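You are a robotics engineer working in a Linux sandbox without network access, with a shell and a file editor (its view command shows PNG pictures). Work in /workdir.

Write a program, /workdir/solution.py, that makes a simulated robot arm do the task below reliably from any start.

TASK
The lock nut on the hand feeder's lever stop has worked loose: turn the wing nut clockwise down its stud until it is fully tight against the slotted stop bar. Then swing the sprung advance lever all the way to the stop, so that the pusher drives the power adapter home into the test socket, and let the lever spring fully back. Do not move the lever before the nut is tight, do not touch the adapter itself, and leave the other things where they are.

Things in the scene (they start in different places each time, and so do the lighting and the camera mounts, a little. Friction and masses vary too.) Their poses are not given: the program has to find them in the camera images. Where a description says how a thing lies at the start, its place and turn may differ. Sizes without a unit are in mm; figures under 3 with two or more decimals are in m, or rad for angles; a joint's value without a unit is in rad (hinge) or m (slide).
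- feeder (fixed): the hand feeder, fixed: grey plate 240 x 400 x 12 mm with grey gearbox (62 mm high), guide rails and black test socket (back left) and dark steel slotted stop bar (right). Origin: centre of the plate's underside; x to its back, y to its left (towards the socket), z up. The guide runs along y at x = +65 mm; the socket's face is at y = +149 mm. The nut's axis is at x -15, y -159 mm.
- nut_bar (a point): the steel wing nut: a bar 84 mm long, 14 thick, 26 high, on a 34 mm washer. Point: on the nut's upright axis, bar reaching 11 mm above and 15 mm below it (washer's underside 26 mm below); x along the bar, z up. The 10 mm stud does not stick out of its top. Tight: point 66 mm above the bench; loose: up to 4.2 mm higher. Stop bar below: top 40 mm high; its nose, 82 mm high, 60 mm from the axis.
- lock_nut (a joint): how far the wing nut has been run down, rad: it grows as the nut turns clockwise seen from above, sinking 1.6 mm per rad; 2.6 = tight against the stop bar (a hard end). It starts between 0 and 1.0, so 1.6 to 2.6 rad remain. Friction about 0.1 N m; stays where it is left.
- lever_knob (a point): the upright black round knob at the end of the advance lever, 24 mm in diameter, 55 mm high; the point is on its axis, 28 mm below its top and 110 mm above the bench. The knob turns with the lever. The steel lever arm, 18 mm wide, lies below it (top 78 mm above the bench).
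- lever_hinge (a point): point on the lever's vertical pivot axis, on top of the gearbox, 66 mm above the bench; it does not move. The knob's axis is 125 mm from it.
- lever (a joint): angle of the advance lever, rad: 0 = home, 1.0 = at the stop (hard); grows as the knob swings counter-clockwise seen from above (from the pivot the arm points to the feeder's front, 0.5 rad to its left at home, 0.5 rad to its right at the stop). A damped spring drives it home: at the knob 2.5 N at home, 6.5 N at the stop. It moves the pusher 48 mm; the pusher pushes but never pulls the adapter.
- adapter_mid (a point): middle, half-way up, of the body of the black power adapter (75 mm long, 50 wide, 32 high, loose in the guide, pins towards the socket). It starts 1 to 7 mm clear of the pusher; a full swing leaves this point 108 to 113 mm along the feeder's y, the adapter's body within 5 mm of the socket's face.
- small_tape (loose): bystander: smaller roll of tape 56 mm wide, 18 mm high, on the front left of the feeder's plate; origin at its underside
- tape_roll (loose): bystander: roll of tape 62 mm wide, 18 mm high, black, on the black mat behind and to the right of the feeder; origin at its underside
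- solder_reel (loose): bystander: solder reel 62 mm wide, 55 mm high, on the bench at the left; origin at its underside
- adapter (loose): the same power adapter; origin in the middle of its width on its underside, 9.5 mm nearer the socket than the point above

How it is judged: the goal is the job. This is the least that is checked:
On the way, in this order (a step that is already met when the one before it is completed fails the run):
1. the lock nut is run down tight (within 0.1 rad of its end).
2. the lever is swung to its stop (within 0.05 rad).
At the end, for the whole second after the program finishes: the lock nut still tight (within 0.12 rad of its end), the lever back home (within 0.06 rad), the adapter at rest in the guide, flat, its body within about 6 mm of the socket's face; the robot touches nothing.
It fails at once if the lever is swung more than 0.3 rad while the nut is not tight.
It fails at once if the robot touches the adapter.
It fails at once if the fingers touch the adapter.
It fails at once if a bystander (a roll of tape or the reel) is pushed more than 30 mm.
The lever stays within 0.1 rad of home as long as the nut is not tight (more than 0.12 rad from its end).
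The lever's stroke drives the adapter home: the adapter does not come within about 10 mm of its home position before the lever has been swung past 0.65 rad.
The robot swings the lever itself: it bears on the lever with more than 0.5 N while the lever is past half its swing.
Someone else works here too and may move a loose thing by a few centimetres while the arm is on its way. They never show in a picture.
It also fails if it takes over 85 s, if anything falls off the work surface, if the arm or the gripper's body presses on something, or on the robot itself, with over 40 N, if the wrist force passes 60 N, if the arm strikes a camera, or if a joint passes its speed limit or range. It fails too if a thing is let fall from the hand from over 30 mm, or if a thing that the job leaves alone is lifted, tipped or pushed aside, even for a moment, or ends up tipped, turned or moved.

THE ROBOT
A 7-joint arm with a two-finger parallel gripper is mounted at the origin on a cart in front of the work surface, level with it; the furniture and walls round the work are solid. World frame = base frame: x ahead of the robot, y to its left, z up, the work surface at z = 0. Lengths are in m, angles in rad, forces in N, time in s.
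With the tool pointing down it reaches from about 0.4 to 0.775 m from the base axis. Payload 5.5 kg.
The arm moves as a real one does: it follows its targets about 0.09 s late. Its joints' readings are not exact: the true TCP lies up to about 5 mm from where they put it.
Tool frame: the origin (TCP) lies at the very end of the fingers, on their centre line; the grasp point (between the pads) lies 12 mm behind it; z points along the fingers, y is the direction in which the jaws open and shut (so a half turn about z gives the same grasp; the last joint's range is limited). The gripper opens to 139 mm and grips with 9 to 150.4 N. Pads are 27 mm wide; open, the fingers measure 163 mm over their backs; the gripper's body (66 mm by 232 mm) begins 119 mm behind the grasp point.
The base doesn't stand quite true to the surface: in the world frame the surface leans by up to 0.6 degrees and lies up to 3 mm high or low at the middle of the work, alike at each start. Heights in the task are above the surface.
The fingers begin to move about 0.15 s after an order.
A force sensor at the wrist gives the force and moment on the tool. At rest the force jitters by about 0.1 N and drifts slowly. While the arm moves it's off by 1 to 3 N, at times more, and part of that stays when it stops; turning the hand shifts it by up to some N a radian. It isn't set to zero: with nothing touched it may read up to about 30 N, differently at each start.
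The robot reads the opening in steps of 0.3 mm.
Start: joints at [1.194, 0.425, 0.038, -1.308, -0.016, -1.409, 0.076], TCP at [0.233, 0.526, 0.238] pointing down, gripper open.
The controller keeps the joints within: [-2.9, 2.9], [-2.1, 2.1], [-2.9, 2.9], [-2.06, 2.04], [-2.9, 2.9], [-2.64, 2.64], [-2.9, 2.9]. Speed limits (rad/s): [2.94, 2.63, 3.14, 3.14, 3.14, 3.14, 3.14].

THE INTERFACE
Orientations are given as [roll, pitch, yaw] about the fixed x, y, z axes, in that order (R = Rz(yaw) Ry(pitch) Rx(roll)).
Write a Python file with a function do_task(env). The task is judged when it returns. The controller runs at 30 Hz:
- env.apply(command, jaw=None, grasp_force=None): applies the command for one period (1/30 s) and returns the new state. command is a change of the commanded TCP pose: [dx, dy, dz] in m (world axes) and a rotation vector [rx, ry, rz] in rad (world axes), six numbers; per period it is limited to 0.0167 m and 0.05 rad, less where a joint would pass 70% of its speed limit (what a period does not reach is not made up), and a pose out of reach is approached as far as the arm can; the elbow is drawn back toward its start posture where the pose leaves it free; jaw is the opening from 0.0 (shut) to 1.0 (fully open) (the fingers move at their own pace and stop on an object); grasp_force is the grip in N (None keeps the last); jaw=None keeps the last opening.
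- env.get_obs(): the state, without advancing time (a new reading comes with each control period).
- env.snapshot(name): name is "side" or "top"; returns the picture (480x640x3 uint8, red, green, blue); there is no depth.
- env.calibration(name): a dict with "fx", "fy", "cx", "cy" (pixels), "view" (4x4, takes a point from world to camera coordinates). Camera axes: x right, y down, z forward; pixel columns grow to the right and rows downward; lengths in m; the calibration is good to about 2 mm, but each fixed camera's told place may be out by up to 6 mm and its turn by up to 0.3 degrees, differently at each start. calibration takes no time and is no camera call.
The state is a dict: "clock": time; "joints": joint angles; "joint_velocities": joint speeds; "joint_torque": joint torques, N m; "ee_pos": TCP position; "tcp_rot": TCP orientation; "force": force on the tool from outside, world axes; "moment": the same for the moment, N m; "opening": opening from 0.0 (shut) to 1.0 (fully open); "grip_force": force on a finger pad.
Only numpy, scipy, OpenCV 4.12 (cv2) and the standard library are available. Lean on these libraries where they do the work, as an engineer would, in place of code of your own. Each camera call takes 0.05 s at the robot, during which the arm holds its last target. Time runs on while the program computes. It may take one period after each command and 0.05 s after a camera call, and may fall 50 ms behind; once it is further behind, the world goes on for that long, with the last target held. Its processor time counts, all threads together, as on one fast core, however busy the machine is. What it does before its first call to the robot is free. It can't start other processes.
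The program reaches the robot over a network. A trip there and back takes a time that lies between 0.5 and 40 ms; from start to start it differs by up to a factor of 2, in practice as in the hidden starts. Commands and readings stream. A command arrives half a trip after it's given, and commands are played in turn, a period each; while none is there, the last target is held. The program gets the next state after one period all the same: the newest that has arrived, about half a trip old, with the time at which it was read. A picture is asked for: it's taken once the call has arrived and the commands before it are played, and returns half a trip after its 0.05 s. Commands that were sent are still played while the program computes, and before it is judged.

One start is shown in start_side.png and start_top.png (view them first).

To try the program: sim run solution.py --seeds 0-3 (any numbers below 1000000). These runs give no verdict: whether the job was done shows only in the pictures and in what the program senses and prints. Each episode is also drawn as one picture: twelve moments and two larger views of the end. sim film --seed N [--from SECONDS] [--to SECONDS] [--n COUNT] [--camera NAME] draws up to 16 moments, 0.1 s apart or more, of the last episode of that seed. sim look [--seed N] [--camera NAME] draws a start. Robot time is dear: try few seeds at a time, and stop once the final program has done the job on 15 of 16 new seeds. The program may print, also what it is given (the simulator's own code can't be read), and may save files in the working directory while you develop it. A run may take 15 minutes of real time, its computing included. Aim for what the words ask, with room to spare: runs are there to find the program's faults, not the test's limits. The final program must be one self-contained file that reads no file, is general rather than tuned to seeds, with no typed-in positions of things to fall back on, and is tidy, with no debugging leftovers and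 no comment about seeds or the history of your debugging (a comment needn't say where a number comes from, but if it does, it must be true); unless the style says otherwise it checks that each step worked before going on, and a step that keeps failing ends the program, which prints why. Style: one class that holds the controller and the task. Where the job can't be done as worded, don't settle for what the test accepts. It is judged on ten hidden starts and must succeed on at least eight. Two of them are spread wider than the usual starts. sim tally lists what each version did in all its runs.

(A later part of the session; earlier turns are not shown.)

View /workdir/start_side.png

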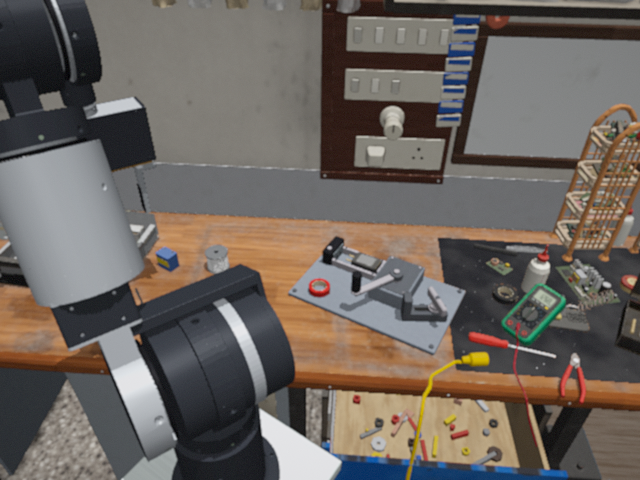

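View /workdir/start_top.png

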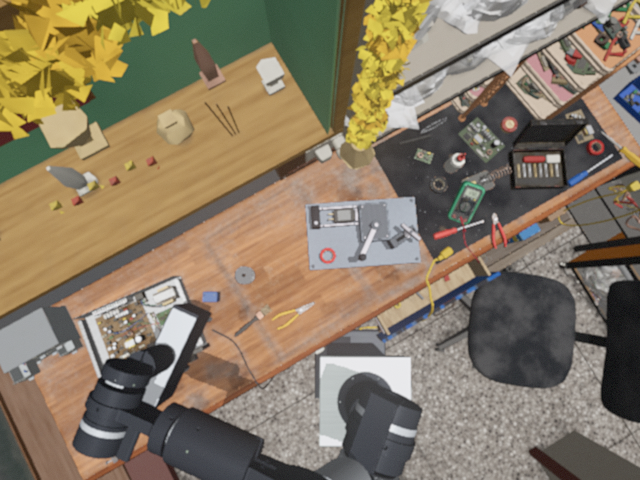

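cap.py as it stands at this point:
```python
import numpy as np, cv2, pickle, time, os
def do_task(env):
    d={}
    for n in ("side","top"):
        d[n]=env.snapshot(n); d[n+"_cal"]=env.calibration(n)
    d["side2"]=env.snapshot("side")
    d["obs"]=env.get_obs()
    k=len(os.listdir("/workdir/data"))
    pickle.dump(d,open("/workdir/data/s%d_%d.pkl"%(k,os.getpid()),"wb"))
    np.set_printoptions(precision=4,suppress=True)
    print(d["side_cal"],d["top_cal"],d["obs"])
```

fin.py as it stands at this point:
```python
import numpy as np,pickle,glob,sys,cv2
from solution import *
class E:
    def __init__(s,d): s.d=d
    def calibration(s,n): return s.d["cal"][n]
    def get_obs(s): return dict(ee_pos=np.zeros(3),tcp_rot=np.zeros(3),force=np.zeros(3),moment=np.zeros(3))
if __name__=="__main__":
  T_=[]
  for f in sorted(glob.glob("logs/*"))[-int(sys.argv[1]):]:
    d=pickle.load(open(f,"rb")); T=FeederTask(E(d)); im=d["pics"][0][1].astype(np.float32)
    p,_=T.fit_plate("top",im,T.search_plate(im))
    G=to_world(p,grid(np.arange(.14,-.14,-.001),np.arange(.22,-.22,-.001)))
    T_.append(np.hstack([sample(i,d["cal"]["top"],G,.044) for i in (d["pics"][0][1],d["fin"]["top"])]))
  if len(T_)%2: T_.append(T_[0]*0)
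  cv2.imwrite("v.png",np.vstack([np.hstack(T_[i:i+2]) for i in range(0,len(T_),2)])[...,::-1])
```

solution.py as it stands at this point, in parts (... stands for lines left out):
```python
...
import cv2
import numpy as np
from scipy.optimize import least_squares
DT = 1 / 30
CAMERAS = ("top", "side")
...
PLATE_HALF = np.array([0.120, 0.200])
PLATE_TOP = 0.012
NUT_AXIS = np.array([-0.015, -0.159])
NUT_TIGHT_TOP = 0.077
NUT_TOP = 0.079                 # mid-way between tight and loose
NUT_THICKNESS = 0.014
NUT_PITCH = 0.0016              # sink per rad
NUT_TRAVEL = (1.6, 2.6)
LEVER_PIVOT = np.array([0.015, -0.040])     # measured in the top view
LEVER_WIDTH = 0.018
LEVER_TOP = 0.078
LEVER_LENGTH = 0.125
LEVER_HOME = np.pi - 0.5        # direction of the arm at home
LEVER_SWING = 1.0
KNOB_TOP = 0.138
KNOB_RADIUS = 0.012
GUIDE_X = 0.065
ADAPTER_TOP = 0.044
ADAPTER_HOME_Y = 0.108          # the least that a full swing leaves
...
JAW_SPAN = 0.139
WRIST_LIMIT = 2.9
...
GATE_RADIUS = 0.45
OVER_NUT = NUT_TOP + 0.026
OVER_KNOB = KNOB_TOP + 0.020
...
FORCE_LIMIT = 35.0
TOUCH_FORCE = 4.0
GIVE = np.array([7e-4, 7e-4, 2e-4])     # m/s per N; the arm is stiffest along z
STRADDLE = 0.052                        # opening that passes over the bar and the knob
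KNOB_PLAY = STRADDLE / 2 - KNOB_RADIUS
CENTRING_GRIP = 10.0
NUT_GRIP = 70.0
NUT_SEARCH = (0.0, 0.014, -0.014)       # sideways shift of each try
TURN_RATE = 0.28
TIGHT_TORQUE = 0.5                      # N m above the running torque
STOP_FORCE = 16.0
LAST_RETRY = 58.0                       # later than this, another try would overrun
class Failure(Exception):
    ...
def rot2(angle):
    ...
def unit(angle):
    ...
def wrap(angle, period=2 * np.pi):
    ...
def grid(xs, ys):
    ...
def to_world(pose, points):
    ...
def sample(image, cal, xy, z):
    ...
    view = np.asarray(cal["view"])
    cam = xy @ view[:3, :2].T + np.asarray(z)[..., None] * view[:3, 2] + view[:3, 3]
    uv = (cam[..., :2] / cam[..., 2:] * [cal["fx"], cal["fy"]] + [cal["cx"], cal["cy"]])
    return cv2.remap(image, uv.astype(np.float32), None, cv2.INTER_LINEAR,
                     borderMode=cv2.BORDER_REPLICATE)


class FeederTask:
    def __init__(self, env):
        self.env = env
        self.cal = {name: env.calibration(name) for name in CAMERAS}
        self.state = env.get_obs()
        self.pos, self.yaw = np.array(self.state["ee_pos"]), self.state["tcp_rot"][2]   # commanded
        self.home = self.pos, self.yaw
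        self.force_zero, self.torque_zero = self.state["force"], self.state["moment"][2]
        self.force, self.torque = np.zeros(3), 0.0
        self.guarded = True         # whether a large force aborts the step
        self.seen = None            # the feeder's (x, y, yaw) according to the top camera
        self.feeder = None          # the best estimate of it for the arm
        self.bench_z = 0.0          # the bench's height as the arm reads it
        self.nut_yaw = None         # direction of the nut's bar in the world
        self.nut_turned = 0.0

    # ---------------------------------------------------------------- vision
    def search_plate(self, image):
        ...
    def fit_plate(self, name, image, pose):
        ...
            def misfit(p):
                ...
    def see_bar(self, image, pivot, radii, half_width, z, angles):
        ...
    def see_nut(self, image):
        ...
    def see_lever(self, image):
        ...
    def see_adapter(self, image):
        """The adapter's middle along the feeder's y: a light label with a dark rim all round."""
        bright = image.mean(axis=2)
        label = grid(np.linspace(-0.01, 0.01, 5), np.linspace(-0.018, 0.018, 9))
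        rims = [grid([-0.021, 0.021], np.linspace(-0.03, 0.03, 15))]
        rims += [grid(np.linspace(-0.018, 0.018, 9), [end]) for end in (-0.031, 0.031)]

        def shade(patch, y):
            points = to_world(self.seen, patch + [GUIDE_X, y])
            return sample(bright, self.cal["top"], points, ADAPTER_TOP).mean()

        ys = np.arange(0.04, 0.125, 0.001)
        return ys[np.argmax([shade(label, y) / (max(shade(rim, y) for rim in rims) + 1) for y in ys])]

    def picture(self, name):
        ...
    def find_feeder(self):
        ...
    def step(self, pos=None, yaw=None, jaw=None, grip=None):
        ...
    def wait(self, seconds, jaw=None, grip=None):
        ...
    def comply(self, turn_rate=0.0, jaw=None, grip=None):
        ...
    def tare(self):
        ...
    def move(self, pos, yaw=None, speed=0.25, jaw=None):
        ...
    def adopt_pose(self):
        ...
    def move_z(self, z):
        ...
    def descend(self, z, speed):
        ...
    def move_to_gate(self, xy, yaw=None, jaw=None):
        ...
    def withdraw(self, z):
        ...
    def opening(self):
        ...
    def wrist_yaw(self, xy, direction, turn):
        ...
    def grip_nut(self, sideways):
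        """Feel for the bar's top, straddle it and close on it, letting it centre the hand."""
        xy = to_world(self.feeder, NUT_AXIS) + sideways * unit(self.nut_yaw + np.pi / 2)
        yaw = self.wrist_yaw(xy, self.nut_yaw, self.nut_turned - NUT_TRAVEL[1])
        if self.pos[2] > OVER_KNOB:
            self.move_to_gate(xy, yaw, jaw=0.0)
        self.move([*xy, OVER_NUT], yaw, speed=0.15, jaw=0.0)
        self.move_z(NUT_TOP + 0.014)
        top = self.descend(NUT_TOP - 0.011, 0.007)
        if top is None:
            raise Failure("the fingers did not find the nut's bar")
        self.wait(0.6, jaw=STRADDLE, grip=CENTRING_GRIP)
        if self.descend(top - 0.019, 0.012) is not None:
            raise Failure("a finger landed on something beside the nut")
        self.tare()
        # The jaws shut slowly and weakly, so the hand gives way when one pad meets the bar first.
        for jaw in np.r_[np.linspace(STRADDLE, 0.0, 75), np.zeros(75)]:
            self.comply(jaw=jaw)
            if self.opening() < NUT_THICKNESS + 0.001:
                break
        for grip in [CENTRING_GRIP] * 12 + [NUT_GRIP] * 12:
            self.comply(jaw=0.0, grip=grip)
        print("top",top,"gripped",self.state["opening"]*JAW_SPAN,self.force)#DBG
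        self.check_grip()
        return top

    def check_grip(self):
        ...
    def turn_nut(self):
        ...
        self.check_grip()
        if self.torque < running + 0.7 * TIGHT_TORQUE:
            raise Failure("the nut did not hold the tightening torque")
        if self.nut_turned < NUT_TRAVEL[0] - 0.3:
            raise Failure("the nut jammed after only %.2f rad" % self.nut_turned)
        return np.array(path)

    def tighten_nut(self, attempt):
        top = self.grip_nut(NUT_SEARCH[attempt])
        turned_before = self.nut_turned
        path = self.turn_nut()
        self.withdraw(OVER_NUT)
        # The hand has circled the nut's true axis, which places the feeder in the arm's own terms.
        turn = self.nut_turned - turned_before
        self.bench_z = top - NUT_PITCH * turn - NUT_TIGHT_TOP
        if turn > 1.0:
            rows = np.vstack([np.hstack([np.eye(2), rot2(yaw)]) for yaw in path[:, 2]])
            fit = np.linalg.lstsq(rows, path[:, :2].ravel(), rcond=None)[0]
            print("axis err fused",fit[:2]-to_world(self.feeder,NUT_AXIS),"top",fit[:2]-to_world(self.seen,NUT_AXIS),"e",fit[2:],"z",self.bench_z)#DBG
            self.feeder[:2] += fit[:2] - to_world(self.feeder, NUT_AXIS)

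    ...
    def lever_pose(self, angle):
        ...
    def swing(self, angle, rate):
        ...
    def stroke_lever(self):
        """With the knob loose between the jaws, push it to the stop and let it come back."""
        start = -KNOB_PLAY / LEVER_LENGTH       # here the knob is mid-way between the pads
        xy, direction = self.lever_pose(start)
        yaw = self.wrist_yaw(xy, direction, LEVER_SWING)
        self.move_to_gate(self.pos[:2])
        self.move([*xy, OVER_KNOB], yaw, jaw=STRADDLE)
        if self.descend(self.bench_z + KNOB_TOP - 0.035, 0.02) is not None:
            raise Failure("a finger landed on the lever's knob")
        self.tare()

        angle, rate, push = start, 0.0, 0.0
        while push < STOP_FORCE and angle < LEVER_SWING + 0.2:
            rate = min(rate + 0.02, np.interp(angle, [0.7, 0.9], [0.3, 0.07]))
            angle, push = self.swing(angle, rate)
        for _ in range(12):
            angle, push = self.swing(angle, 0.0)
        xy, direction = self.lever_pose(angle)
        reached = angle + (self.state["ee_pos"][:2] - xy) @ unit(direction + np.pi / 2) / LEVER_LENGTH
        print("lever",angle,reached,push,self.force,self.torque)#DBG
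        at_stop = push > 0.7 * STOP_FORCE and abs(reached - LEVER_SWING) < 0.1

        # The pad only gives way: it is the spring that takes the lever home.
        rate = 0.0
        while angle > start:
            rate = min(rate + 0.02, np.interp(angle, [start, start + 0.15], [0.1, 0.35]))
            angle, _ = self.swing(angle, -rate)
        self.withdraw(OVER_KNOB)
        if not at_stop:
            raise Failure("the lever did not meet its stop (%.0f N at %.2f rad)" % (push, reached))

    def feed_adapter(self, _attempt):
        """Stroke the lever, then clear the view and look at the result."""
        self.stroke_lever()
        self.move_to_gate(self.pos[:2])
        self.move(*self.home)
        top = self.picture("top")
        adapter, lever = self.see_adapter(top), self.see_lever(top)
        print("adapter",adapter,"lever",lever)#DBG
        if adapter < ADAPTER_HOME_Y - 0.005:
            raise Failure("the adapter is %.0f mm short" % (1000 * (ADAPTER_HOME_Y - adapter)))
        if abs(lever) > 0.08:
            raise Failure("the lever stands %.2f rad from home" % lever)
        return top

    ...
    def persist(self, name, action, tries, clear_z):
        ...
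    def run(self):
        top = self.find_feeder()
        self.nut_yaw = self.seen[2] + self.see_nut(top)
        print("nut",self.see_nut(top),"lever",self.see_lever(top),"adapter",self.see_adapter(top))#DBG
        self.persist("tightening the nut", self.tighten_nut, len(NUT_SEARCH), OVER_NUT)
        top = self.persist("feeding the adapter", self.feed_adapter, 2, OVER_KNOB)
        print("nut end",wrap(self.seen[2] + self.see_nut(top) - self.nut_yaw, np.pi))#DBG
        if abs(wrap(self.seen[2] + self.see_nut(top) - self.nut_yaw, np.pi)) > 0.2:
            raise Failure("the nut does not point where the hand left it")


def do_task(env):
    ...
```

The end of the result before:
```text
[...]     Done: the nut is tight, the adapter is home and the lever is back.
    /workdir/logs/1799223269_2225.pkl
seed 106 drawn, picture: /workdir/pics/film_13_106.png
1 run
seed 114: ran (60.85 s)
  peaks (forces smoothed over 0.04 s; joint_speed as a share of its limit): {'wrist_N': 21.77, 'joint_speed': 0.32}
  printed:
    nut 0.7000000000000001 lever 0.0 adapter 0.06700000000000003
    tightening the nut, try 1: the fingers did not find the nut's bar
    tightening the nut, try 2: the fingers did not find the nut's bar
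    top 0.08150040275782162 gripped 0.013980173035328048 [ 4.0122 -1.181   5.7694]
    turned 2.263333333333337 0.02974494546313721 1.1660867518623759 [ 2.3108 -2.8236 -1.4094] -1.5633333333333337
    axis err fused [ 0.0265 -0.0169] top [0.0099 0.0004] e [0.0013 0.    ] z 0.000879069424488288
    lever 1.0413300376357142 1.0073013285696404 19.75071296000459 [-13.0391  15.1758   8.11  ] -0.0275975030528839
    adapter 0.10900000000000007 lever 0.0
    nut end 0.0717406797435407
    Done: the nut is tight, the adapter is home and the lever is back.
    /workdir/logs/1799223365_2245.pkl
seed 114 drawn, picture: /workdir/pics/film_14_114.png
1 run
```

```bash
cd /workdir; python3 - <<'E'
s="".join(l for l in open("solution.py") if "#DBG" not in l)
def rep(a,b):
    global s
    assert a in s,a
    s=s.replace(a,b)
rep('''        adapter, lever = self.see_adapter(top), self.see_lever(top)
''','''        adapter, lever = self.see_adapter(top), self.see_lever(top) - self.lever_at_home
''')
rep("abs(lever) > 0.08","abs(lever) > 0.055")
rep('''        self.nut_turned = 0.0
''','''        self.nut_turned = 0.0
        self.lever_at_home = 0.0    # what see_lever reads before anything is touched
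''')
rep('''        self.persist("tightening''','''        self.lever_at_home = self.see_lever(top)
        self.persist("tightening''')
rep('''        return ys[np.argmax([shade(label, y) / (max(shade(rim, y) for rim in rims) + 1) for y in ys])]''','''        contrast = [shade(label, y) / (max(shade(rim, y) for rim in rims) + 1) for y in ys]
        return ys[np.argmax(contrast)]''')
rep('''        reached = angle + (self.state["ee_pos"][:2] - xy) @ unit(direction + np.pi / 2) / LEVER_LENGTH
''','''        lag = (xy - self.state["ee_pos"][:2]) @ unit(direction + np.pi / 2)
        reached = angle - lag / LEVER_LENGTH
''')
rep('''    def tighten_nut(self, attempt):
''','''    def tighten_nut(self, attempt):
        """Run the nut down tight, and learn from it where the feeder really is."""
''')
rep('''        """Stroke the lever, then clear the view and look at the result."""''','''        """Stroke the lever, then clear the view and check the result; returns the picture."""''')
rep('''letting it centre the hand."""''','''letting it centre the hand.

        Returns the height of the bar's top.
        """''')
rep("class FeederTask:\n",'class FeederTask:\n    """The arm\'s controller and the steps of the job."""\n\n')
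open("solution.py","w").write(s)
E
cat solution.py; awk 'length>100' solution.py
```

```bash
cd /workdir; sim run solution.py --seeds 138; sim run solution.py --seeds 126
```

```text
"""Tighten the feeder's wing nut, then stroke its advance lever and let it spring back.

The cameras find the feeder to about a centimetre; the wrist force sensor does the rest.
Units are m, rad, N and s.  The tool points straight down throughout.
"""
import cv2
import numpy as np
from scipy.optimize import least_squares

DT = 1 / 30
CAMERAS = ("top", "side")

# The feeder, in its own frame.
PLATE_HALF = np.array([0.120, 0.200])
PLATE_TOP = 0.012
NUT_AXIS = np.array([-0.015, -0.159])
NUT_TIGHT_TOP = 0.077
NUT_TOP = 0.079                 # mid-way between tight and loose
NUT_THICKNESS = 0.014
NUT_PITCH = 0.0016              # sink per rad
NUT_TRAVEL = (1.6, 2.6)
LEVER_PIVOT = np.array([0.015, -0.040])     # measured in the top view
LEVER_WIDTH = 0.018
LEVER_TOP = 0.078
LEVER_LENGTH = 0.125
LEVER_HOME = np.pi - 0.5        # direction of the arm at home
LEVER_SWING = 1.0
KNOB_TOP = 0.138
KNOB_RADIUS = 0.012
GUIDE_X = 0.065
ADAPTER_TOP = 0.044
ADAPTER_HOME_Y = 0.108          # the least that a full swing leaves

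# The robot.
JAW_SPAN = 0.139
WRIST_LIMIT = 2.9

# A shelf overhangs the back of the bench at the height of the wrist.  So the hand goes to and
# from the feeder by way of a point near the base, and stays as low as it can beyond that.
GATE_RADIUS = 0.45
OVER_NUT = NUT_TOP + 0.026
OVER_KNOB = KNOB_TOP + 0.020

# How it is handled.
FORCE_LIMIT = 35.0
TOUCH_FORCE = 4.0
GIVE = np.array([7e-4, 7e-4, 2e-4])     # m/s per N; the arm is stiffest along z
STRADDLE = 0.052                        # opening that passes over the bar and the knob
KNOB_PLAY = STRADDLE / 2 - KNOB_RADIUS
CENTRING_GRIP = 10.0
NUT_GRIP = 70.0
NUT_SEARCH = (0.0, 0.014, -0.014)       # sideways shift of each try
TURN_RATE = 0.28
TIGHT_TORQUE = 0.5                      # N m above the running torque
STOP_FORCE = 16.0
LAST_RETRY = 58.0                       # later than this, another try would overrun


class Failure(Exception):
    """A step did not work; the message says why."""


def rot2(angle):
    c, s = np.cos(angle), np.sin(angle)
    return np.array([[c, -s], [s, c]])


def unit(angle):
    return np.array([np.cos(angle), np.sin(angle)])


def wrap(angle, period=2 * np.pi):
    return (angle + period / 2) % period - period / 2


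def grid(xs, ys):
    return np.stack(np.meshgrid(xs, ys, indexing="ij"), axis=-1)


def to_world(pose, points):
    """Points in the frame pose = (x, y, yaw), in world xy."""
    return pose[:2] + points @ rot2(pose[2]).T


def sample(image, cal, xy, z):
    """The image's values at a 2-D array of world points xy, at height z."""
    view = np.asarray(cal["view"])
    cam = xy @ view[:3, :2].T + np.asarray(z)[..., None] * view[:3, 2] + view[:3, 3]
    uv = (cam[..., :2] / cam[..., 2:] * [cal["fx"], cal["fy"]] + [cal["cx"], cal["cy"]])
    return cv2.remap(image, uv.astype(np.float32), None, cv2.INTER_LINEAR,
                     borderMode=cv2.BORDER_REPLICATE)


class FeederTask:
    """The arm's controller and the steps of the job."""

    def __init__(self, env):
        self.env = env
        self.cal = {name: env.calibration(name) for name in CAMERAS}
        self.state = env.get_obs()
        self.pos, self.yaw = np.array(self.state["ee_pos"]), self.state["tcp_rot"][2]   # commanded
        self.home = self.pos, self.yaw
        self.force_zero, self.torque_zero = self.state["force"], self.state["moment"][2]
        self.force, self.torque = np.zeros(3), 0.0
        self.guarded = True         # whether a large force aborts the step
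        self.seen = None            # the feeder's (x, y, yaw) according to the top camera
        self.feeder = None          # the best estimate of it for the arm
        self.bench_z = 0.0          # the bench's height as the arm reads it
        self.nut_yaw = None         # direction of the nut's bar in the world
        self.nut_turned = 0.0
        self.lever_at_home = 0.0    # what see_lever reads before anything is touched

    # ---------------------------------------------------------------- vision

    def search_plate(self, image):
        """Rough pose of the plate: the best plate-sized grey rectangle in the top view."""
        grey = (image[..., 2] > 0.85 * image[..., 0]) & (image.min(axis=2) > 65)
        cell, half = 0.008, 34
        xs, ys = np.arange(0.0, 1.1, cell), np.arange(-0.8, 0.8, cell)
        plan = sample(grey.astype(np.float32), self.cal["top"], grid(xs, ys), PLATE_TOP)
        span = np.arange(-half, half + 1) * cell
        best, pose = -1.0, None
        for yaw in np.arange(-np.pi / 2, np.pi / 2, 0.05):
            outside = (np.abs(grid(span, span) @ rot2(yaw)) - PLATE_HALF).max(axis=-1)
            rim, surround = (outside < 0) & (outside > -0.03), (outside > 0) & (outside < 0.025)
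            template = (rim / rim.sum() - surround / surround.sum()).astype(np.float32)
            _, score, _, (j, i) = cv2.minMaxLoc(cv2.matchTemplate(plan, template, cv2.TM_CCORR))
            if score > best:
                best, pose = score, np.array([xs[i + half], ys[j + half], yaw])
        if best < 0.4:
            raise Failure("no feeder plate in the top view")
        return pose

    def fit_plate(self, name, image, pose):
        """Fit the plate's outline in one view; returns the pose and the share of it that fits."""
        cal = self.cal[name]
        eye = np.linalg.inv(cal["view"])[:2, 3]
        greyness = (image[..., 2] - image[..., 0]) / (image[..., 2] + image[..., 0] + 10)
        points, normals = [], []
        for normal in np.array([[1, 0], [-1, 0], [0, 1], [0, -1]]):
            along = np.abs(normal[::-1])
            end = PLATE_HALF @ along - 0.008
            for s in np.arange(-end, end, 0.005):
                points.append(normal * PLATE_HALF + s * along)
                normals.append(normal)
        points, normals = np.array(points), np.array(normals)
        # Where a side faces the camera, the outline is its lower edge.
        facing = ((eye - to_world(pose, points)) * (normals @ rot2(pose[2]).T)).sum(axis=1) > 0
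        z = np.where(facing, 0.0, PLATE_TOP)[:, None]
        for reach in (0.026, 0.012, 0.007):
            offsets = np.arange(-reach, reach, 0.0005)
            rays = to_world(pose, points[:, None] + offsets[:, None] * normals[:, None])
            drop = -np.gradient(cv2.GaussianBlur(sample(greyness, cal, rays, z), (0, 1), 3), axis=1)
            clear = drop.max(axis=1) > 0.4 * np.percentile(drop.max(axis=1), 75)
            edge = rays[np.arange(len(rays)), drop.argmax(axis=1)]

            def misfit(p):
                return (((edge - p[:2]) @ rot2(p[2]) - points) * normals).sum(axis=1)[clear]

            fit = least_squares(misfit, pose, loss="cauchy", f_scale=0.002)
            pose = fit.x
        return pose, np.sum(np.abs(fit.fun) < 0.003) / len(points)

    def see_bar(self, image, pivot, radii, half_width, z, angles):
        """Direction, in the feeder's frame, of a bright steel bar that turns about pivot."""
        strip = grid(radii, np.array([-1.7, -0.4, 0.0, 0.4, 1.7]) * half_width)
        bright = image.mean(axis=2)
        scores = []
        for angle in angles:
            points = to_world(self.seen, pivot + strip @ rot2(angle).T)
            values = sample(bright, self.cal["top"], points, z)
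            middle = values[:, 1:4].mean(axis=1)
            scores.append(middle.mean() - middle.std() - 0.4 * values[:, [0, 4]].mean())
        return angles[np.argmax(scores)]

    def see_nut(self, image):
        """Direction of the nut's bar in the feeder's frame, to within a half turn."""
        radii = np.r_[-0.038:-0.013:0.002, 0.014:0.039:0.002]
        return self.see_bar(image, NUT_AXIS, radii, NUT_THICKNESS / 2, NUT_TOP,
                            np.arange(0.0, np.pi, 0.01))

    def see_lever(self, image):
        """The lever's angle from home."""
        angles = LEVER_HOME + np.arange(-0.2, LEVER_SWING + 0.2, 0.01)
        return self.see_bar(image, LEVER_PIVOT, np.arange(0.02, 0.10, 0.002), LEVER_WIDTH / 2,
                            LEVER_TOP, angles) - LEVER_HOME

    def see_adapter(self, image):
        """The adapter's middle along the feeder's y: a light label with a dark rim all round."""
        bright = image.mean(axis=2)
        label = grid(np.linspace(-0.01, 0.01, 5), np.linspace(-0.018, 0.018, 9))
        rims = [grid([-0.021, 0.021], np.linspace(-0.03, 0.03, 15))]
        rims += [grid(np.linspace(-0.018, 0.018, 9), [end]) for end in (-0.031, 0.031)]

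        def shade(patch, y):
            points = to_world(self.seen, patch + [GUIDE_X, y])
            return sample(bright, self.cal["top"], points, ADAPTER_TOP).mean()

        ys = np.arange(0.04, 0.125, 0.001)
        contrast = [shade(label, y) / (max(shade(rim, y) for rim in rims) + 1) for y in ys]
        return ys[np.argmax(contrast)]

    def picture(self, name):
        return np.mean([self.env.snapshot(name) for _ in range(2)], axis=0, dtype=np.float32)

    def find_feeder(self):
        """Sets seen, the feeder's pose in the top view, and feeder, its pose for the arm."""
        top, side = self.picture("top"), self.picture("side")
        self.seen, share = self.fit_plate("top", top, self.search_plate(top))
        if share < 0.5:
            raise Failure("the feeder's outline does not fit the top view")
        self.feeder = self.seen.copy()
        # The two cameras' errors are independent, so their mean is better than either.
        other, share = self.fit_plate("side", side, self.seen)
        gap = other - self.seen
        if share > 0.4 and np.linalg.norm(gap[:2]) < 0.03 and abs(gap[2]) < 0.025:
            self.feeder[:2] += 0.45 * gap[:2]
        return top

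    # ---------------------------------------------------------------- motion

    def step(self, pos=None, yaw=None, jaw=None, grip=None):
        """One control period towards a TCP position and yaw; jaw is the opening in m."""
        shift = np.zeros(3) if pos is None else pos - self.pos
        turn = 0.0 if yaw is None else yaw - self.yaw
        self.pos, self.yaw = self.pos + shift, self.yaw + turn
        self.state = self.env.apply([*shift, 0.0, 0.0, turn],
                                    None if jaw is None else jaw / JAW_SPAN, grip)
        self.force = self.state["force"] - self.force_zero
        self.torque = self.state["moment"][2] - self.torque_zero
        if self.guarded and np.linalg.norm(self.force) > FORCE_LIMIT:
            raise Failure("unexpected force of %.0f N on the hand" % np.linalg.norm(self.force))

    def wait(self, seconds, jaw=None, grip=None):
        for _ in range(round(seconds / DT)):
            self.step(jaw=jaw, grip=grip)

    def comply(self, turn_rate=0.0, jaw=None, grip=None):
        """One period on the nut: turn at turn_rate, follow the thread, give way to forces."""
        velocity = np.clip(GIVE * self.force, -0.012, 0.012) + [0, 0, NUT_PITCH * turn_rate]
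        self.step(self.pos + velocity * DT, self.yaw + turn_rate * DT, jaw, grip)

    def tare(self):
        """Zero the wrist sensor; the hand must be at rest and touching nothing."""
        readings = []
        for _ in range(8):
            self.step()
            readings.append([*self.state["force"], self.state["moment"][2]])
        mean = np.mean(readings, axis=0)
        self.force_zero, self.torque_zero = mean[:3], mean[3]
        self.step()

    def move(self, pos, yaw=None, speed=0.25, jaw=None):
        """A smooth straight move through free space, checked on arrival."""
        pos0, yaw0 = self.pos, self.yaw
        pos, yaw = np.asarray(pos, float), self.yaw if yaw is None else yaw
        seconds = max(np.linalg.norm(pos - pos0) / speed, abs(yaw - yaw0) / 0.7, 0.4)
        for t in np.linspace(0, 1, round(seconds / DT) + 1)[1:]:
            blend = (1 - np.cos(np.pi * t)) / 2
            self.step(pos0 + blend * (pos - pos0), yaw0 + blend * (yaw - yaw0), jaw)
        self.wait(0.3)
        miss = np.linalg.norm(self.state["ee_pos"] - pos)
        if miss > 0.006 or abs(wrap(self.state["tcp_rot"][2] - yaw)) > 0.05:
            self.adopt_pose()
            raise Failure("the arm cannot reach %s" % np.round(pos, 3))

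    def adopt_pose(self):
        """Take the resting arm's pose as the commanded one."""
        self.pos = np.array(self.state["ee_pos"])
        self.yaw += wrap(self.state["tcp_rot"][2] - self.yaw)

    def move_z(self, z):
        self.move([*self.pos[:2], z], speed=0.12)

    def descend(self, z, speed):
        """Go down to z.  If the fingers land first, back off and return the height they met."""
        self.tare()
        for _ in range(int((self.pos[2] - z) / (speed * DT)) + 6):
            self.step(np.r_[self.pos[:2], max(z, self.pos[2] - speed * DT)])
            if self.force[2] > TOUCH_FORCE:
                height = self.state["ee_pos"][2]
                self.step(np.r_[self.pos[:2], height + 0.001])
                self.move_z(height + 0.008)
                return height
        return None

    def move_to_gate(self, xy, yaw=None, jaw=None):
        """Go to the point clear of the shelf and above the knob that is on the way to xy."""
        scale = min(1.0, GATE_RADIUS / np.linalg.norm(xy))
        self.move([*(scale * xy), OVER_KNOB], yaw, jaw=jaw)

    def withdraw(self, z):
        """Let go of what the jaws hold (shut jaws stay shut) and rise to z."""
        self.guarded = False
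        self.wait(0.5, jaw=min(2.5 * self.opening(), STRADDLE), grip=CENTRING_GRIP)
        self.move_z(max(self.pos[2], z))
        self.guarded = True

    def opening(self):
        return self.state["opening"] * JAW_SPAN

    def wrist_yaw(self, xy, direction, turn):
        """The hand yaw along direction (either way round) that best leaves room for a turn."""
        # With the tool down, yaw + last joint - bearing from the base stays nearly constant.
        joint_zero = (self.yaw + self.state["joints"][6]
                      - np.arctan2(self.pos[1], self.pos[0]) + np.arctan2(xy[1], xy[0]))
        centred = joint_zero - turn / 2
        return centred + wrap(direction - centred, np.pi)

    # ---------------------------------------------------------------- the nut

    def grip_nut(self, sideways):
        """Feel for the bar's top, straddle it and close on it, letting it centre the hand.

        Returns the height of the bar's top.
        """
        xy = to_world(self.feeder, NUT_AXIS) + sideways * unit(self.nut_yaw + np.pi / 2)
        yaw = self.wrist_yaw(xy, self.nut_yaw, self.nut_turned - NUT_TRAVEL[1])
        if self.pos[2] > OVER_KNOB:
            self.move_to_gate(xy, yaw, jaw=0.0)
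        self.move([*xy, OVER_NUT], yaw, speed=0.15, jaw=0.0)
        self.move_z(NUT_TOP + 0.014)
        top = self.descend(NUT_TOP - 0.011, 0.007)
        if top is None:
            raise Failure("the fingers did not find the nut's bar")
        self.wait(0.6, jaw=STRADDLE, grip=CENTRING_GRIP)
        if self.descend(top - 0.019, 0.012) is not None:
            raise Failure("a finger landed on something beside the nut")
        self.tare()
        # The jaws shut slowly and weakly, so the hand gives way when one pad meets the bar first.
        for jaw in np.r_[np.linspace(STRADDLE, 0.0, 75), np.zeros(75)]:
            self.comply(jaw=jaw)
            if self.opening() < NUT_THICKNESS + 0.001:
                break
        for grip in [CENTRING_GRIP] * 12 + [NUT_GRIP] * 12:
            self.comply(jaw=0.0, grip=grip)
        self.check_grip()
        return top

    def check_grip(self):
        if abs(self.opening() - NUT_THICKNESS) > 0.003:
            raise Failure("the jaws are not flat on the nut's bar")

    def turn_nut(self):
        """Turn clockwise to the hard end; returns the hand's path as rows (x, y, yaw)."""
        path, torques, rate = [], [], 0.0
        while True:
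            # The running torque, sensor drift included, is that of a moment ago.
            running = np.median(torques[-45:-15]) if len(torques) > 30 else 0.15
            if self.torque > running + TIGHT_TORQUE:
                break
            if self.nut_turned > NUT_TRAVEL[1] + 0.4:
                raise Failure("the nut turns without coming tight")
            if self.state["joints"][6] > WRIST_LIMIT - 0.1:
                raise Failure("the wrist has run out of travel")
            self.check_grip()
            rate = min(rate + 0.01, TURN_RATE)
            self.comply(-rate)
            self.nut_turned += rate * DT
            self.nut_yaw = self.yaw
            torques.append(self.torque)
            path.append([*self.state["ee_pos"][:2], self.state["tcp_rot"][2]])
        for _ in range(15):
            self.comply()
        self.check_grip()
        if self.torque < running + 0.7 * TIGHT_TORQUE:
            raise Failure("the nut did not hold the tightening torque")
        if self.nut_turned < NUT_TRAVEL[0] - 0.3:
            raise Failure("the nut jammed after only %.2f rad" % self.nut_turned)
        return np.array(path)

    def tighten_nut(self, attempt):
        """Run the nut down tight, and learn from it where the feeder really is."""
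        top = self.grip_nut(NUT_SEARCH[attempt])
        turned_before = self.nut_turned
        path = self.turn_nut()
        self.withdraw(OVER_NUT)
        # The hand has circled the nut's true axis, which places the feeder in the arm's own terms.
        turn = self.nut_turned - turned_before
        self.bench_z = top - NUT_PITCH * turn - NUT_TIGHT_TOP
        if turn > 1.0:
            rows = np.vstack([np.hstack([np.eye(2), rot2(yaw)]) for yaw in path[:, 2]])
            fit = np.linalg.lstsq(rows, path[:, :2].ravel(), rcond=None)[0]
            self.feeder[:2] += fit[:2] - to_world(self.feeder, NUT_AXIS)

    # ---------------------------------------------------------------- the lever

    def lever_pose(self, angle):
        """TCP xy and the arm's direction with the pushing pad on the knob at this lever angle."""
        direction = self.feeder[2] + LEVER_HOME + angle
        xy = to_world(self.feeder, LEVER_PIVOT) + rot2(direction) @ [LEVER_LENGTH, KNOB_PLAY]
        return xy, direction

    def swing(self, angle, rate):
        """One period along the knob's arc; returns the new angle and the push on the knob."""
        angle += rate * DT
        xy, direction = self.lever_pose(angle)
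        self.step(np.r_[xy, self.pos[2]], self.yaw + rate * DT)
        return angle, -self.force[:2] @ unit(direction + np.pi / 2)

    def stroke_lever(self):
        """With the knob loose between the jaws, push it to the stop and let it come back."""
        start = -KNOB_PLAY / LEVER_LENGTH       # here the knob is mid-way between the pads
        xy, direction = self.lever_pose(start)
        yaw = self.wrist_yaw(xy, direction, LEVER_SWING)
        self.move_to_gate(self.pos[:2])
        self.move([*xy, OVER_KNOB], yaw, jaw=STRADDLE)
        if self.descend(self.bench_z + KNOB_TOP - 0.035, 0.02) is not None:
            raise Failure("a finger landed on the lever's knob")
        self.tare()

        angle, rate, push = start, 0.0, 0.0
        while push < STOP_FORCE and angle < LEVER_SWING + 0.2:
            rate = min(rate + 0.02, np.interp(angle, [0.7, 0.9], [0.3, 0.07]))
            angle, push = self.swing(angle, rate)
        for _ in range(12):
            angle, push = self.swing(angle, 0.0)
        xy, direction = self.lever_pose(angle)
        lag = (xy - self.state["ee_pos"][:2]) @ unit(direction + np.pi / 2)
        reached = angle - lag / LEVER_LENGTH
        at_stop = push > 0.7 * STOP_FORCE and abs(reached - LEVER_SWING) < 0.1

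        # The pad only gives way: it is the spring that takes the lever home.
        rate = 0.0
        while angle > start:
            rate = min(rate + 0.02, np.interp(angle, [start, start + 0.15], [0.1, 0.35]))
            angle, _ = self.swing(angle, -rate)
        self.withdraw(OVER_KNOB)
        if not at_stop:
            raise Failure("the lever did not meet its stop (%.0f N at %.2f rad)" % (push, reached))

    def feed_adapter(self, _attempt):
        """Stroke the lever, then clear the view and check the result; returns the picture."""
        self.stroke_lever()
        self.move_to_gate(self.pos[:2])
        self.move(*self.home)
        top = self.picture("top")
        adapter, lever = self.see_adapter(top), self.see_lever(top) - self.lever_at_home
        if adapter < ADAPTER_HOME_Y - 0.005:
            raise Failure("the adapter is %.0f mm short" % (1000 * (ADAPTER_HOME_Y - adapter)))
        if abs(lever) > 0.055:
            raise Failure("the lever stands %.2f rad from home" % lever)
        return top

    # ---------------------------------------------------------------- the job

    def persist(self, name, action, tries, clear_z):
        """Run a step until it works, while there are tries and time left."""
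        for attempt in range(tries):
            try:
                return action(attempt)
            except Failure as failure:
                print("%s, try %d: %s" % (name, attempt + 1, failure))
                self.withdraw(clear_z)
            if self.state["clock"] > LAST_RETRY:
                break
        raise Failure("gave up %s" % name)

    def run(self):
        top = self.find_feeder()
        self.nut_yaw = self.seen[2] + self.see_nut(top)
        self.lever_at_home = self.see_lever(top)
        self.persist("tightening the nut", self.tighten_nut, len(NUT_SEARCH), OVER_NUT)
        top = self.persist("feeding the adapter", self.feed_adapter, 2, OVER_KNOB)
        if abs(wrap(self.seen[2] + self.see_nut(top) - self.nut_yaw, np.pi)) > 0.2:
            raise Failure("the nut does not point where the hand left it")


def do_task(env):
    try:
        FeederTask(env).run()
        print("Done: the nut is tight, the adapter is home and the lever is back.")
    except Failure as failure:
        print("Stopped:", failure)
```

```text
seed 138: stopped at 22.85 s: the arm or the gripper's body pressed on something with over 40 N (gripper body/arm wrist3 on wall_switchboard_c3) (22.85 s)
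  peaks (forces smoothed over 0.04 s; joint_speed as a share of its limit): {'wrist_N': 45.88, 'joint_speed': 0.22}
seed 138 drawn, picture: /workdir/pics/film_15_138.png
1 run
seed 126: ran (46.46 s, 0.07 s of it while the program computed)
  peaks (forces smoothed over 0.04 s; joint_speed as a share of its limit): {'wrist_N': 22.26, 'joint_speed': 0.33}
  printed:
    Done: the nut is tight, the adapter is home and the lever is back.
seed 126 drawn, picture: /workdir/pics/film_16_126.png
1 run
```

View /workdir/pics/film_15_138.png

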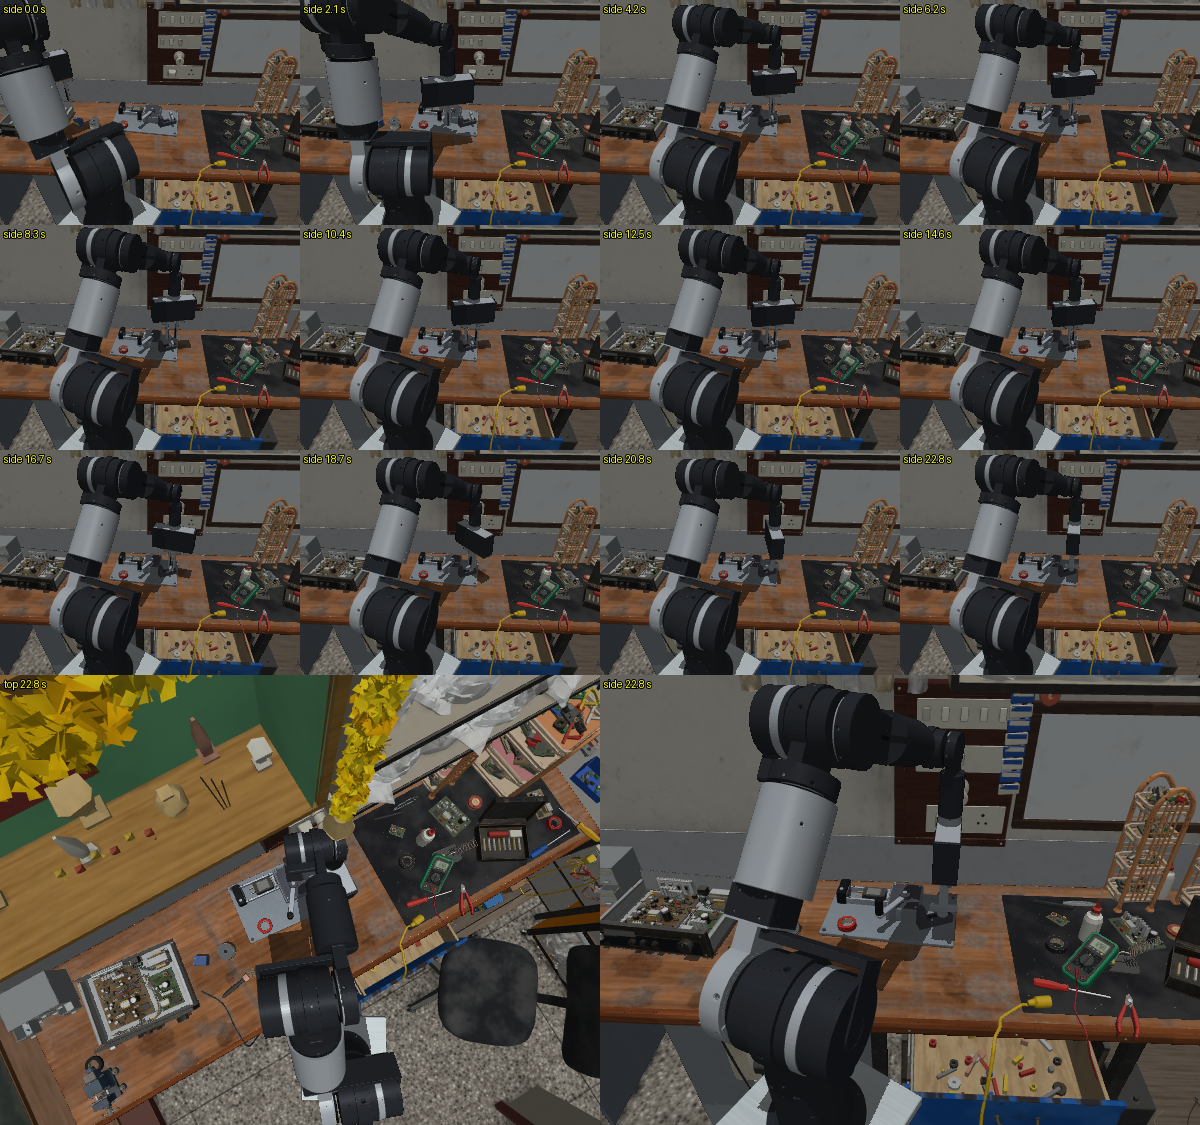

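```bash
cd /workdir; sim run cap.py --seeds 138 >/dev/null; ls -t data | head -1; for i in $(seq 140 259); do p=$(sim look --seed $i --camera top | awk '{print $2}'); cp $p looks/$i.png; done
cat > z3.py <<'E'
import numpy as np,pickle,glob,cv2
d=pickle.load(open("data/s1_884.pkl","rb"))
a=cv2.resize(d["top"][110:190,290:370],None,fx=10,fy=10,interpolation=cv2.INTER_CUBIC)
b=cv2.resize(d["side"][90:190,310:450],None,fx=8,fy=8,interpolation=cv2.INTER_CUBIC)
cv2.imwrite("v.png",np.hstack([a,b])[...,::-1])
E
python3 z3.py
cat > dist.py <<'E'
import numpy as np,pickle,glob,cv2
from solution import *
from fin import E
np.set_printoptions(precision=3,suppress=True,linewidth=200)
ref=pickle.load(open(glob.glob("data/s4_*")[0],"rb")); d=dict(cal={n:ref[n+"_cal"] for n in CAMERAS})
mask=np.zeros((480,640),np.uint8); cv2.fillPoly(mask,[np.array([[200,230],[380,150],[480,130],[520,215],[230,370]])],255)
S=cv2.SIFT_create(contrastThreshold=.01); k0,d0=S.detectAndCompute(cv2.cvtColor(ref["top"],cv2.COLOR_RGB2GRAY),mask)
R=[]
for f in sorted(glob.glob("looks/*")):
    im=cv2.imread(f)[...,::-1].copy(); k,dd=S.detectAndCompute(cv2.cvtColor(im,cv2.COLOR_RGB2GRAY),None)
    m=[a for a,b in cv2.BFMatcher().knnMatch(d0,dd,k=2) if a.distance<.8*b.distance and np.linalg.norm(np.subtract(k0[a.queryIdx].pt,k[a.trainIdx].pt))<45]
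    H,inl=cv2.estimateAffine2D(np.float32([k[a.trainIdx].pt for a in m]),np.float32([k0[a.queryIdx].pt for a in m]),ransacReprojThreshold=1.5)
    im=cv2.warpAffine(im,H,(640,480)).astype(np.float32); T=FeederTask(E(d))
    p,q=T.fit_plate("top",im,T.search_plate(im)); T.seen=T.feeder=p; n=to_world(p,NUT_AXIS)
    R.append([int(f[6:9]),*p,*n,n@unit(.49),n@unit(.49+np.pi/2),min(np.linalg.norm(T.lever_pose(a)[0]) for a in np.arange(0,1,.05)),q,inl.sum()])
R=np.array(R); np.save("dist.npy",R); print(R[np.argsort(-R[:,6])][:25]); print(R.min(0),R.max(0),sep="\n"); print(R[np.argsort(R[:,8])][:5]);print(R[np.argsort(R[:,9])][:5])
E
python3 dist.py
```

View /workdir/v.png

```text
s4_2354.pkl
[[138.      0.615   0.22    0.428   0.668   0.069   0.622  -0.253   0.547   1.    564.   ]
 [142.      0.637   0.146   0.437   0.691  -0.005   0.607  -0.329   0.552   0.98  185.   ]
 [230.      0.657   0.1     0.449   0.712  -0.05    0.605  -0.379   0.565   0.98  160.   ]
 [153.      0.621   0.17    0.395   0.668   0.017   0.598  -0.299   0.539   1.    182.   ]
 [116.      0.57    0.248   0.432   0.623   0.098   0.596  -0.207   0.513   0.992 185.   ]
 [189.      0.64    0.126   0.386   0.686  -0.027   0.592  -0.347   0.55    0.988 187.   ]
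 [217.      0.636   0.154   0.316   0.671  -0.002   0.591  -0.318   0.547   0.975 190.   ]
 [178.      0.652   0.108   0.357   0.694  -0.046   0.59   -0.367   0.559   0.984 168.   ]
 [135.      0.634   0.113   0.447   0.689  -0.037   0.59   -0.357   0.544   0.996 132.   ]
 [155.      0.597   0.22    0.311   0.631   0.064   0.587  -0.241   0.525   1.    232.   ]
 [127.      0.623   0.134   0.419   0.674  -0.017   0.586  -0.332   0.535   0.98  171.   ]
 [226.      0.601   0.186   0.387   0.647   0.033   0.586  -0.275   0.522   0.984 163.   ]
 [126.      0.622   0.124   0.443   0.677  -0.026   0.585  -0.342   0.534   0.967 153.   ]
 [236.      0.645   0.105   0.347   0.685  -0.05    0.581  -0.366   0.551   0.955 168.   ]
 [152.      0.636   0.127   0.268   0.664  -0.031   0.571  -0.339   0.542   0.98  177.   ]
 [246.      0.589   0.19    0.341   0.628   0.036   0.571  -0.264   0.51    0.996 178.   ]
 [158.      0.628   0.134   0.291   0.659  -0.023   0.57   -0.33    0.535   0.992 185.   ]
 [237.      0.633   0.094   0.366   0.676  -0.059   0.569  -0.371   0.539   0.959 169.   ]
 [170.      0.575   0.179   0.439   0.629   0.029   0.568  -0.271   0.498   1.    172.   ]
 [249.      0.646   0.164   0.068   0.642   0.004   0.568  -0.299   0.55    0.971 189.   ]
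 [247.      0.639   0.106   0.281   0.669  -0.051   0.566  -0.36    0.542   0.963 175.   ]
 [233.      0.588   0.215   0.229   0.61    0.056   0.564  -0.237   0.512   0.943 130.   ]
 [115.      0.567   0.2     0.381   0.612   0.047   0.562  -0.247   0.493   1.    171.   ]
 [106.      0.632   0.122   0.238   0.655  -0.036   0.561  -0.34    0.536   0.988 102.   ]
 [184.      0.604   0.142   0.337   0.642  -0.013   0.56   -0.313   0.515   0.963  95.   ]]
[100.      0.484  -0.024   0.056   0.492  -0.182   0.403  -0.464   0.399   0.73   58.   ]
[259.      0.659   0.268   0.449   0.712   0.109   0.622  -0.152   0.565   1.    564.   ]
[[139.      0.494   0.152   0.081   0.492  -0.008   0.431  -0.238   0.399   0.996 123.   ]
 [258.      0.515   0.054   0.098   0.516  -0.105   0.406  -0.336   0.409   0.988  88.   ]
 [164.      0.525   0.046   0.114   0.529  -0.114   0.413  -0.349   0.419   0.984  98.   ]
 [231.      0.516   0.117   0.216   0.535  -0.041   0.453  -0.288   0.419   0.984 131.   ]
 [150.      0.514   0.141   0.187   0.529  -0.018   0.458  -0.265   0.421   0.984 124.   ]]
[[137.      0.659  -0.001   0.3     0.691  -0.157   0.536  -0.464   0.56    0.73  162.   ]
 [141.      0.543   0.251   0.119   0.547   0.091   0.526  -0.177   0.476   0.746 102.   ]
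 [166.      0.597  -0.013   0.144   0.605  -0.172   0.453  -0.437   0.494   0.762 119.   ]
 [223.      0.623   0.01    0.175   0.636  -0.149   0.491  -0.431   0.52    0.766 131.   ]
 [215.      0.545  -0.006   0.392   0.591  -0.159   0.447  -0.418   0.449   0.779 112.   ]]
```

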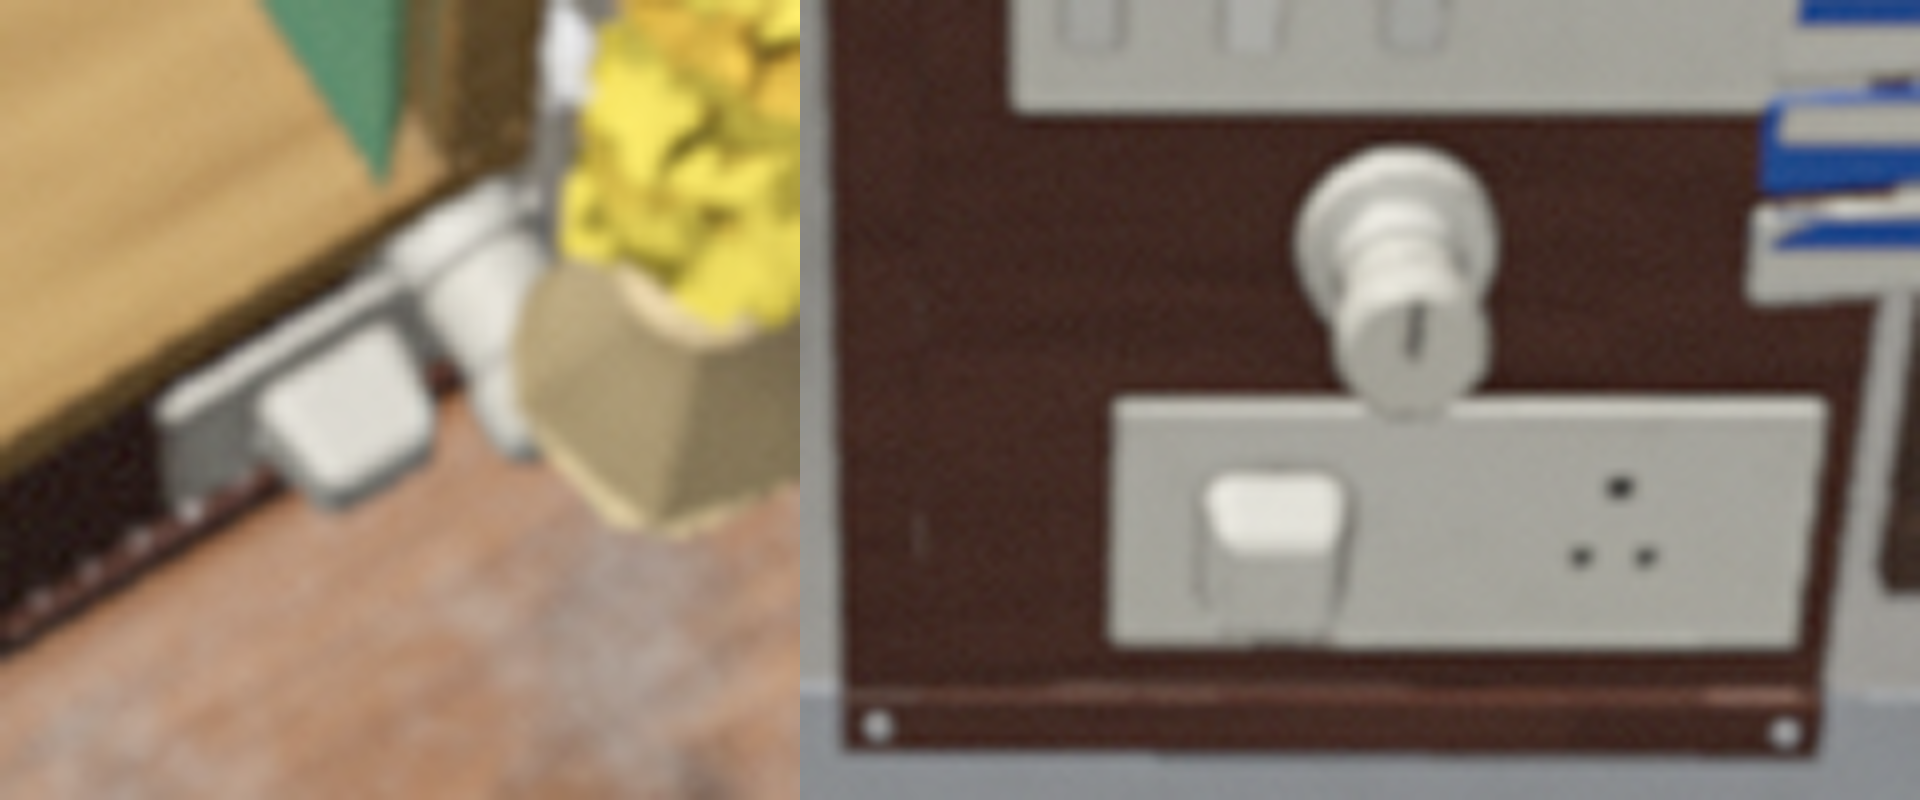

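```bash
cd /workdir; cat > tri.py <<'E'
import numpy as np,pickle,cv2
np.set_printoptions(precision=3,suppress=True)
d=pickle.load(open("data/s1_884.pkl","rb"))
def P(c): return np.array([[c["fx"],0,c["cx"]],[0,c["fy"],c["cy"]],[0,0,1]])@c["view"][:3]
for name,t,s in (("holder tip top",(545,425),(1412,290)),("holder tip bottom",(540,450),(1412,420)),("plug top front",(385,455),(1280,552)),("plate corner",(165,410),(1115,405))):
    a=np.array([290+t[0]/10-.45,110+t[1]/10-.45]); b=np.array([310+(s[0]-800)/8-.44,90+s[1]/8-.44])
    X=cv2.triangulatePoints(P(d["top_cal"]),P(d["side_cal"]),a,b)[:,0]; X=X[:3]/X[3]
    print(name,X,"n",X[:2]@[np.cos(.49),np.sin(.49)],"t",X[:2]@[-np.sin(.49),np.cos(.49)])
E
python3 tri.py
```

```text
holder tip top [0.758 0.099 0.399] n 0.7156434793013532 t -0.2691307612159268
holder tip bottom [0.766 0.099 0.353] n 0.7224373084620886 t -0.2727899573160941
plug top front [0.784 0.148 0.287] n 0.7615233291533099 t -0.23859958764120034
plate corner [0.788 0.213 0.323] n 0.7953491064299509 t -0.18274655321190236
```

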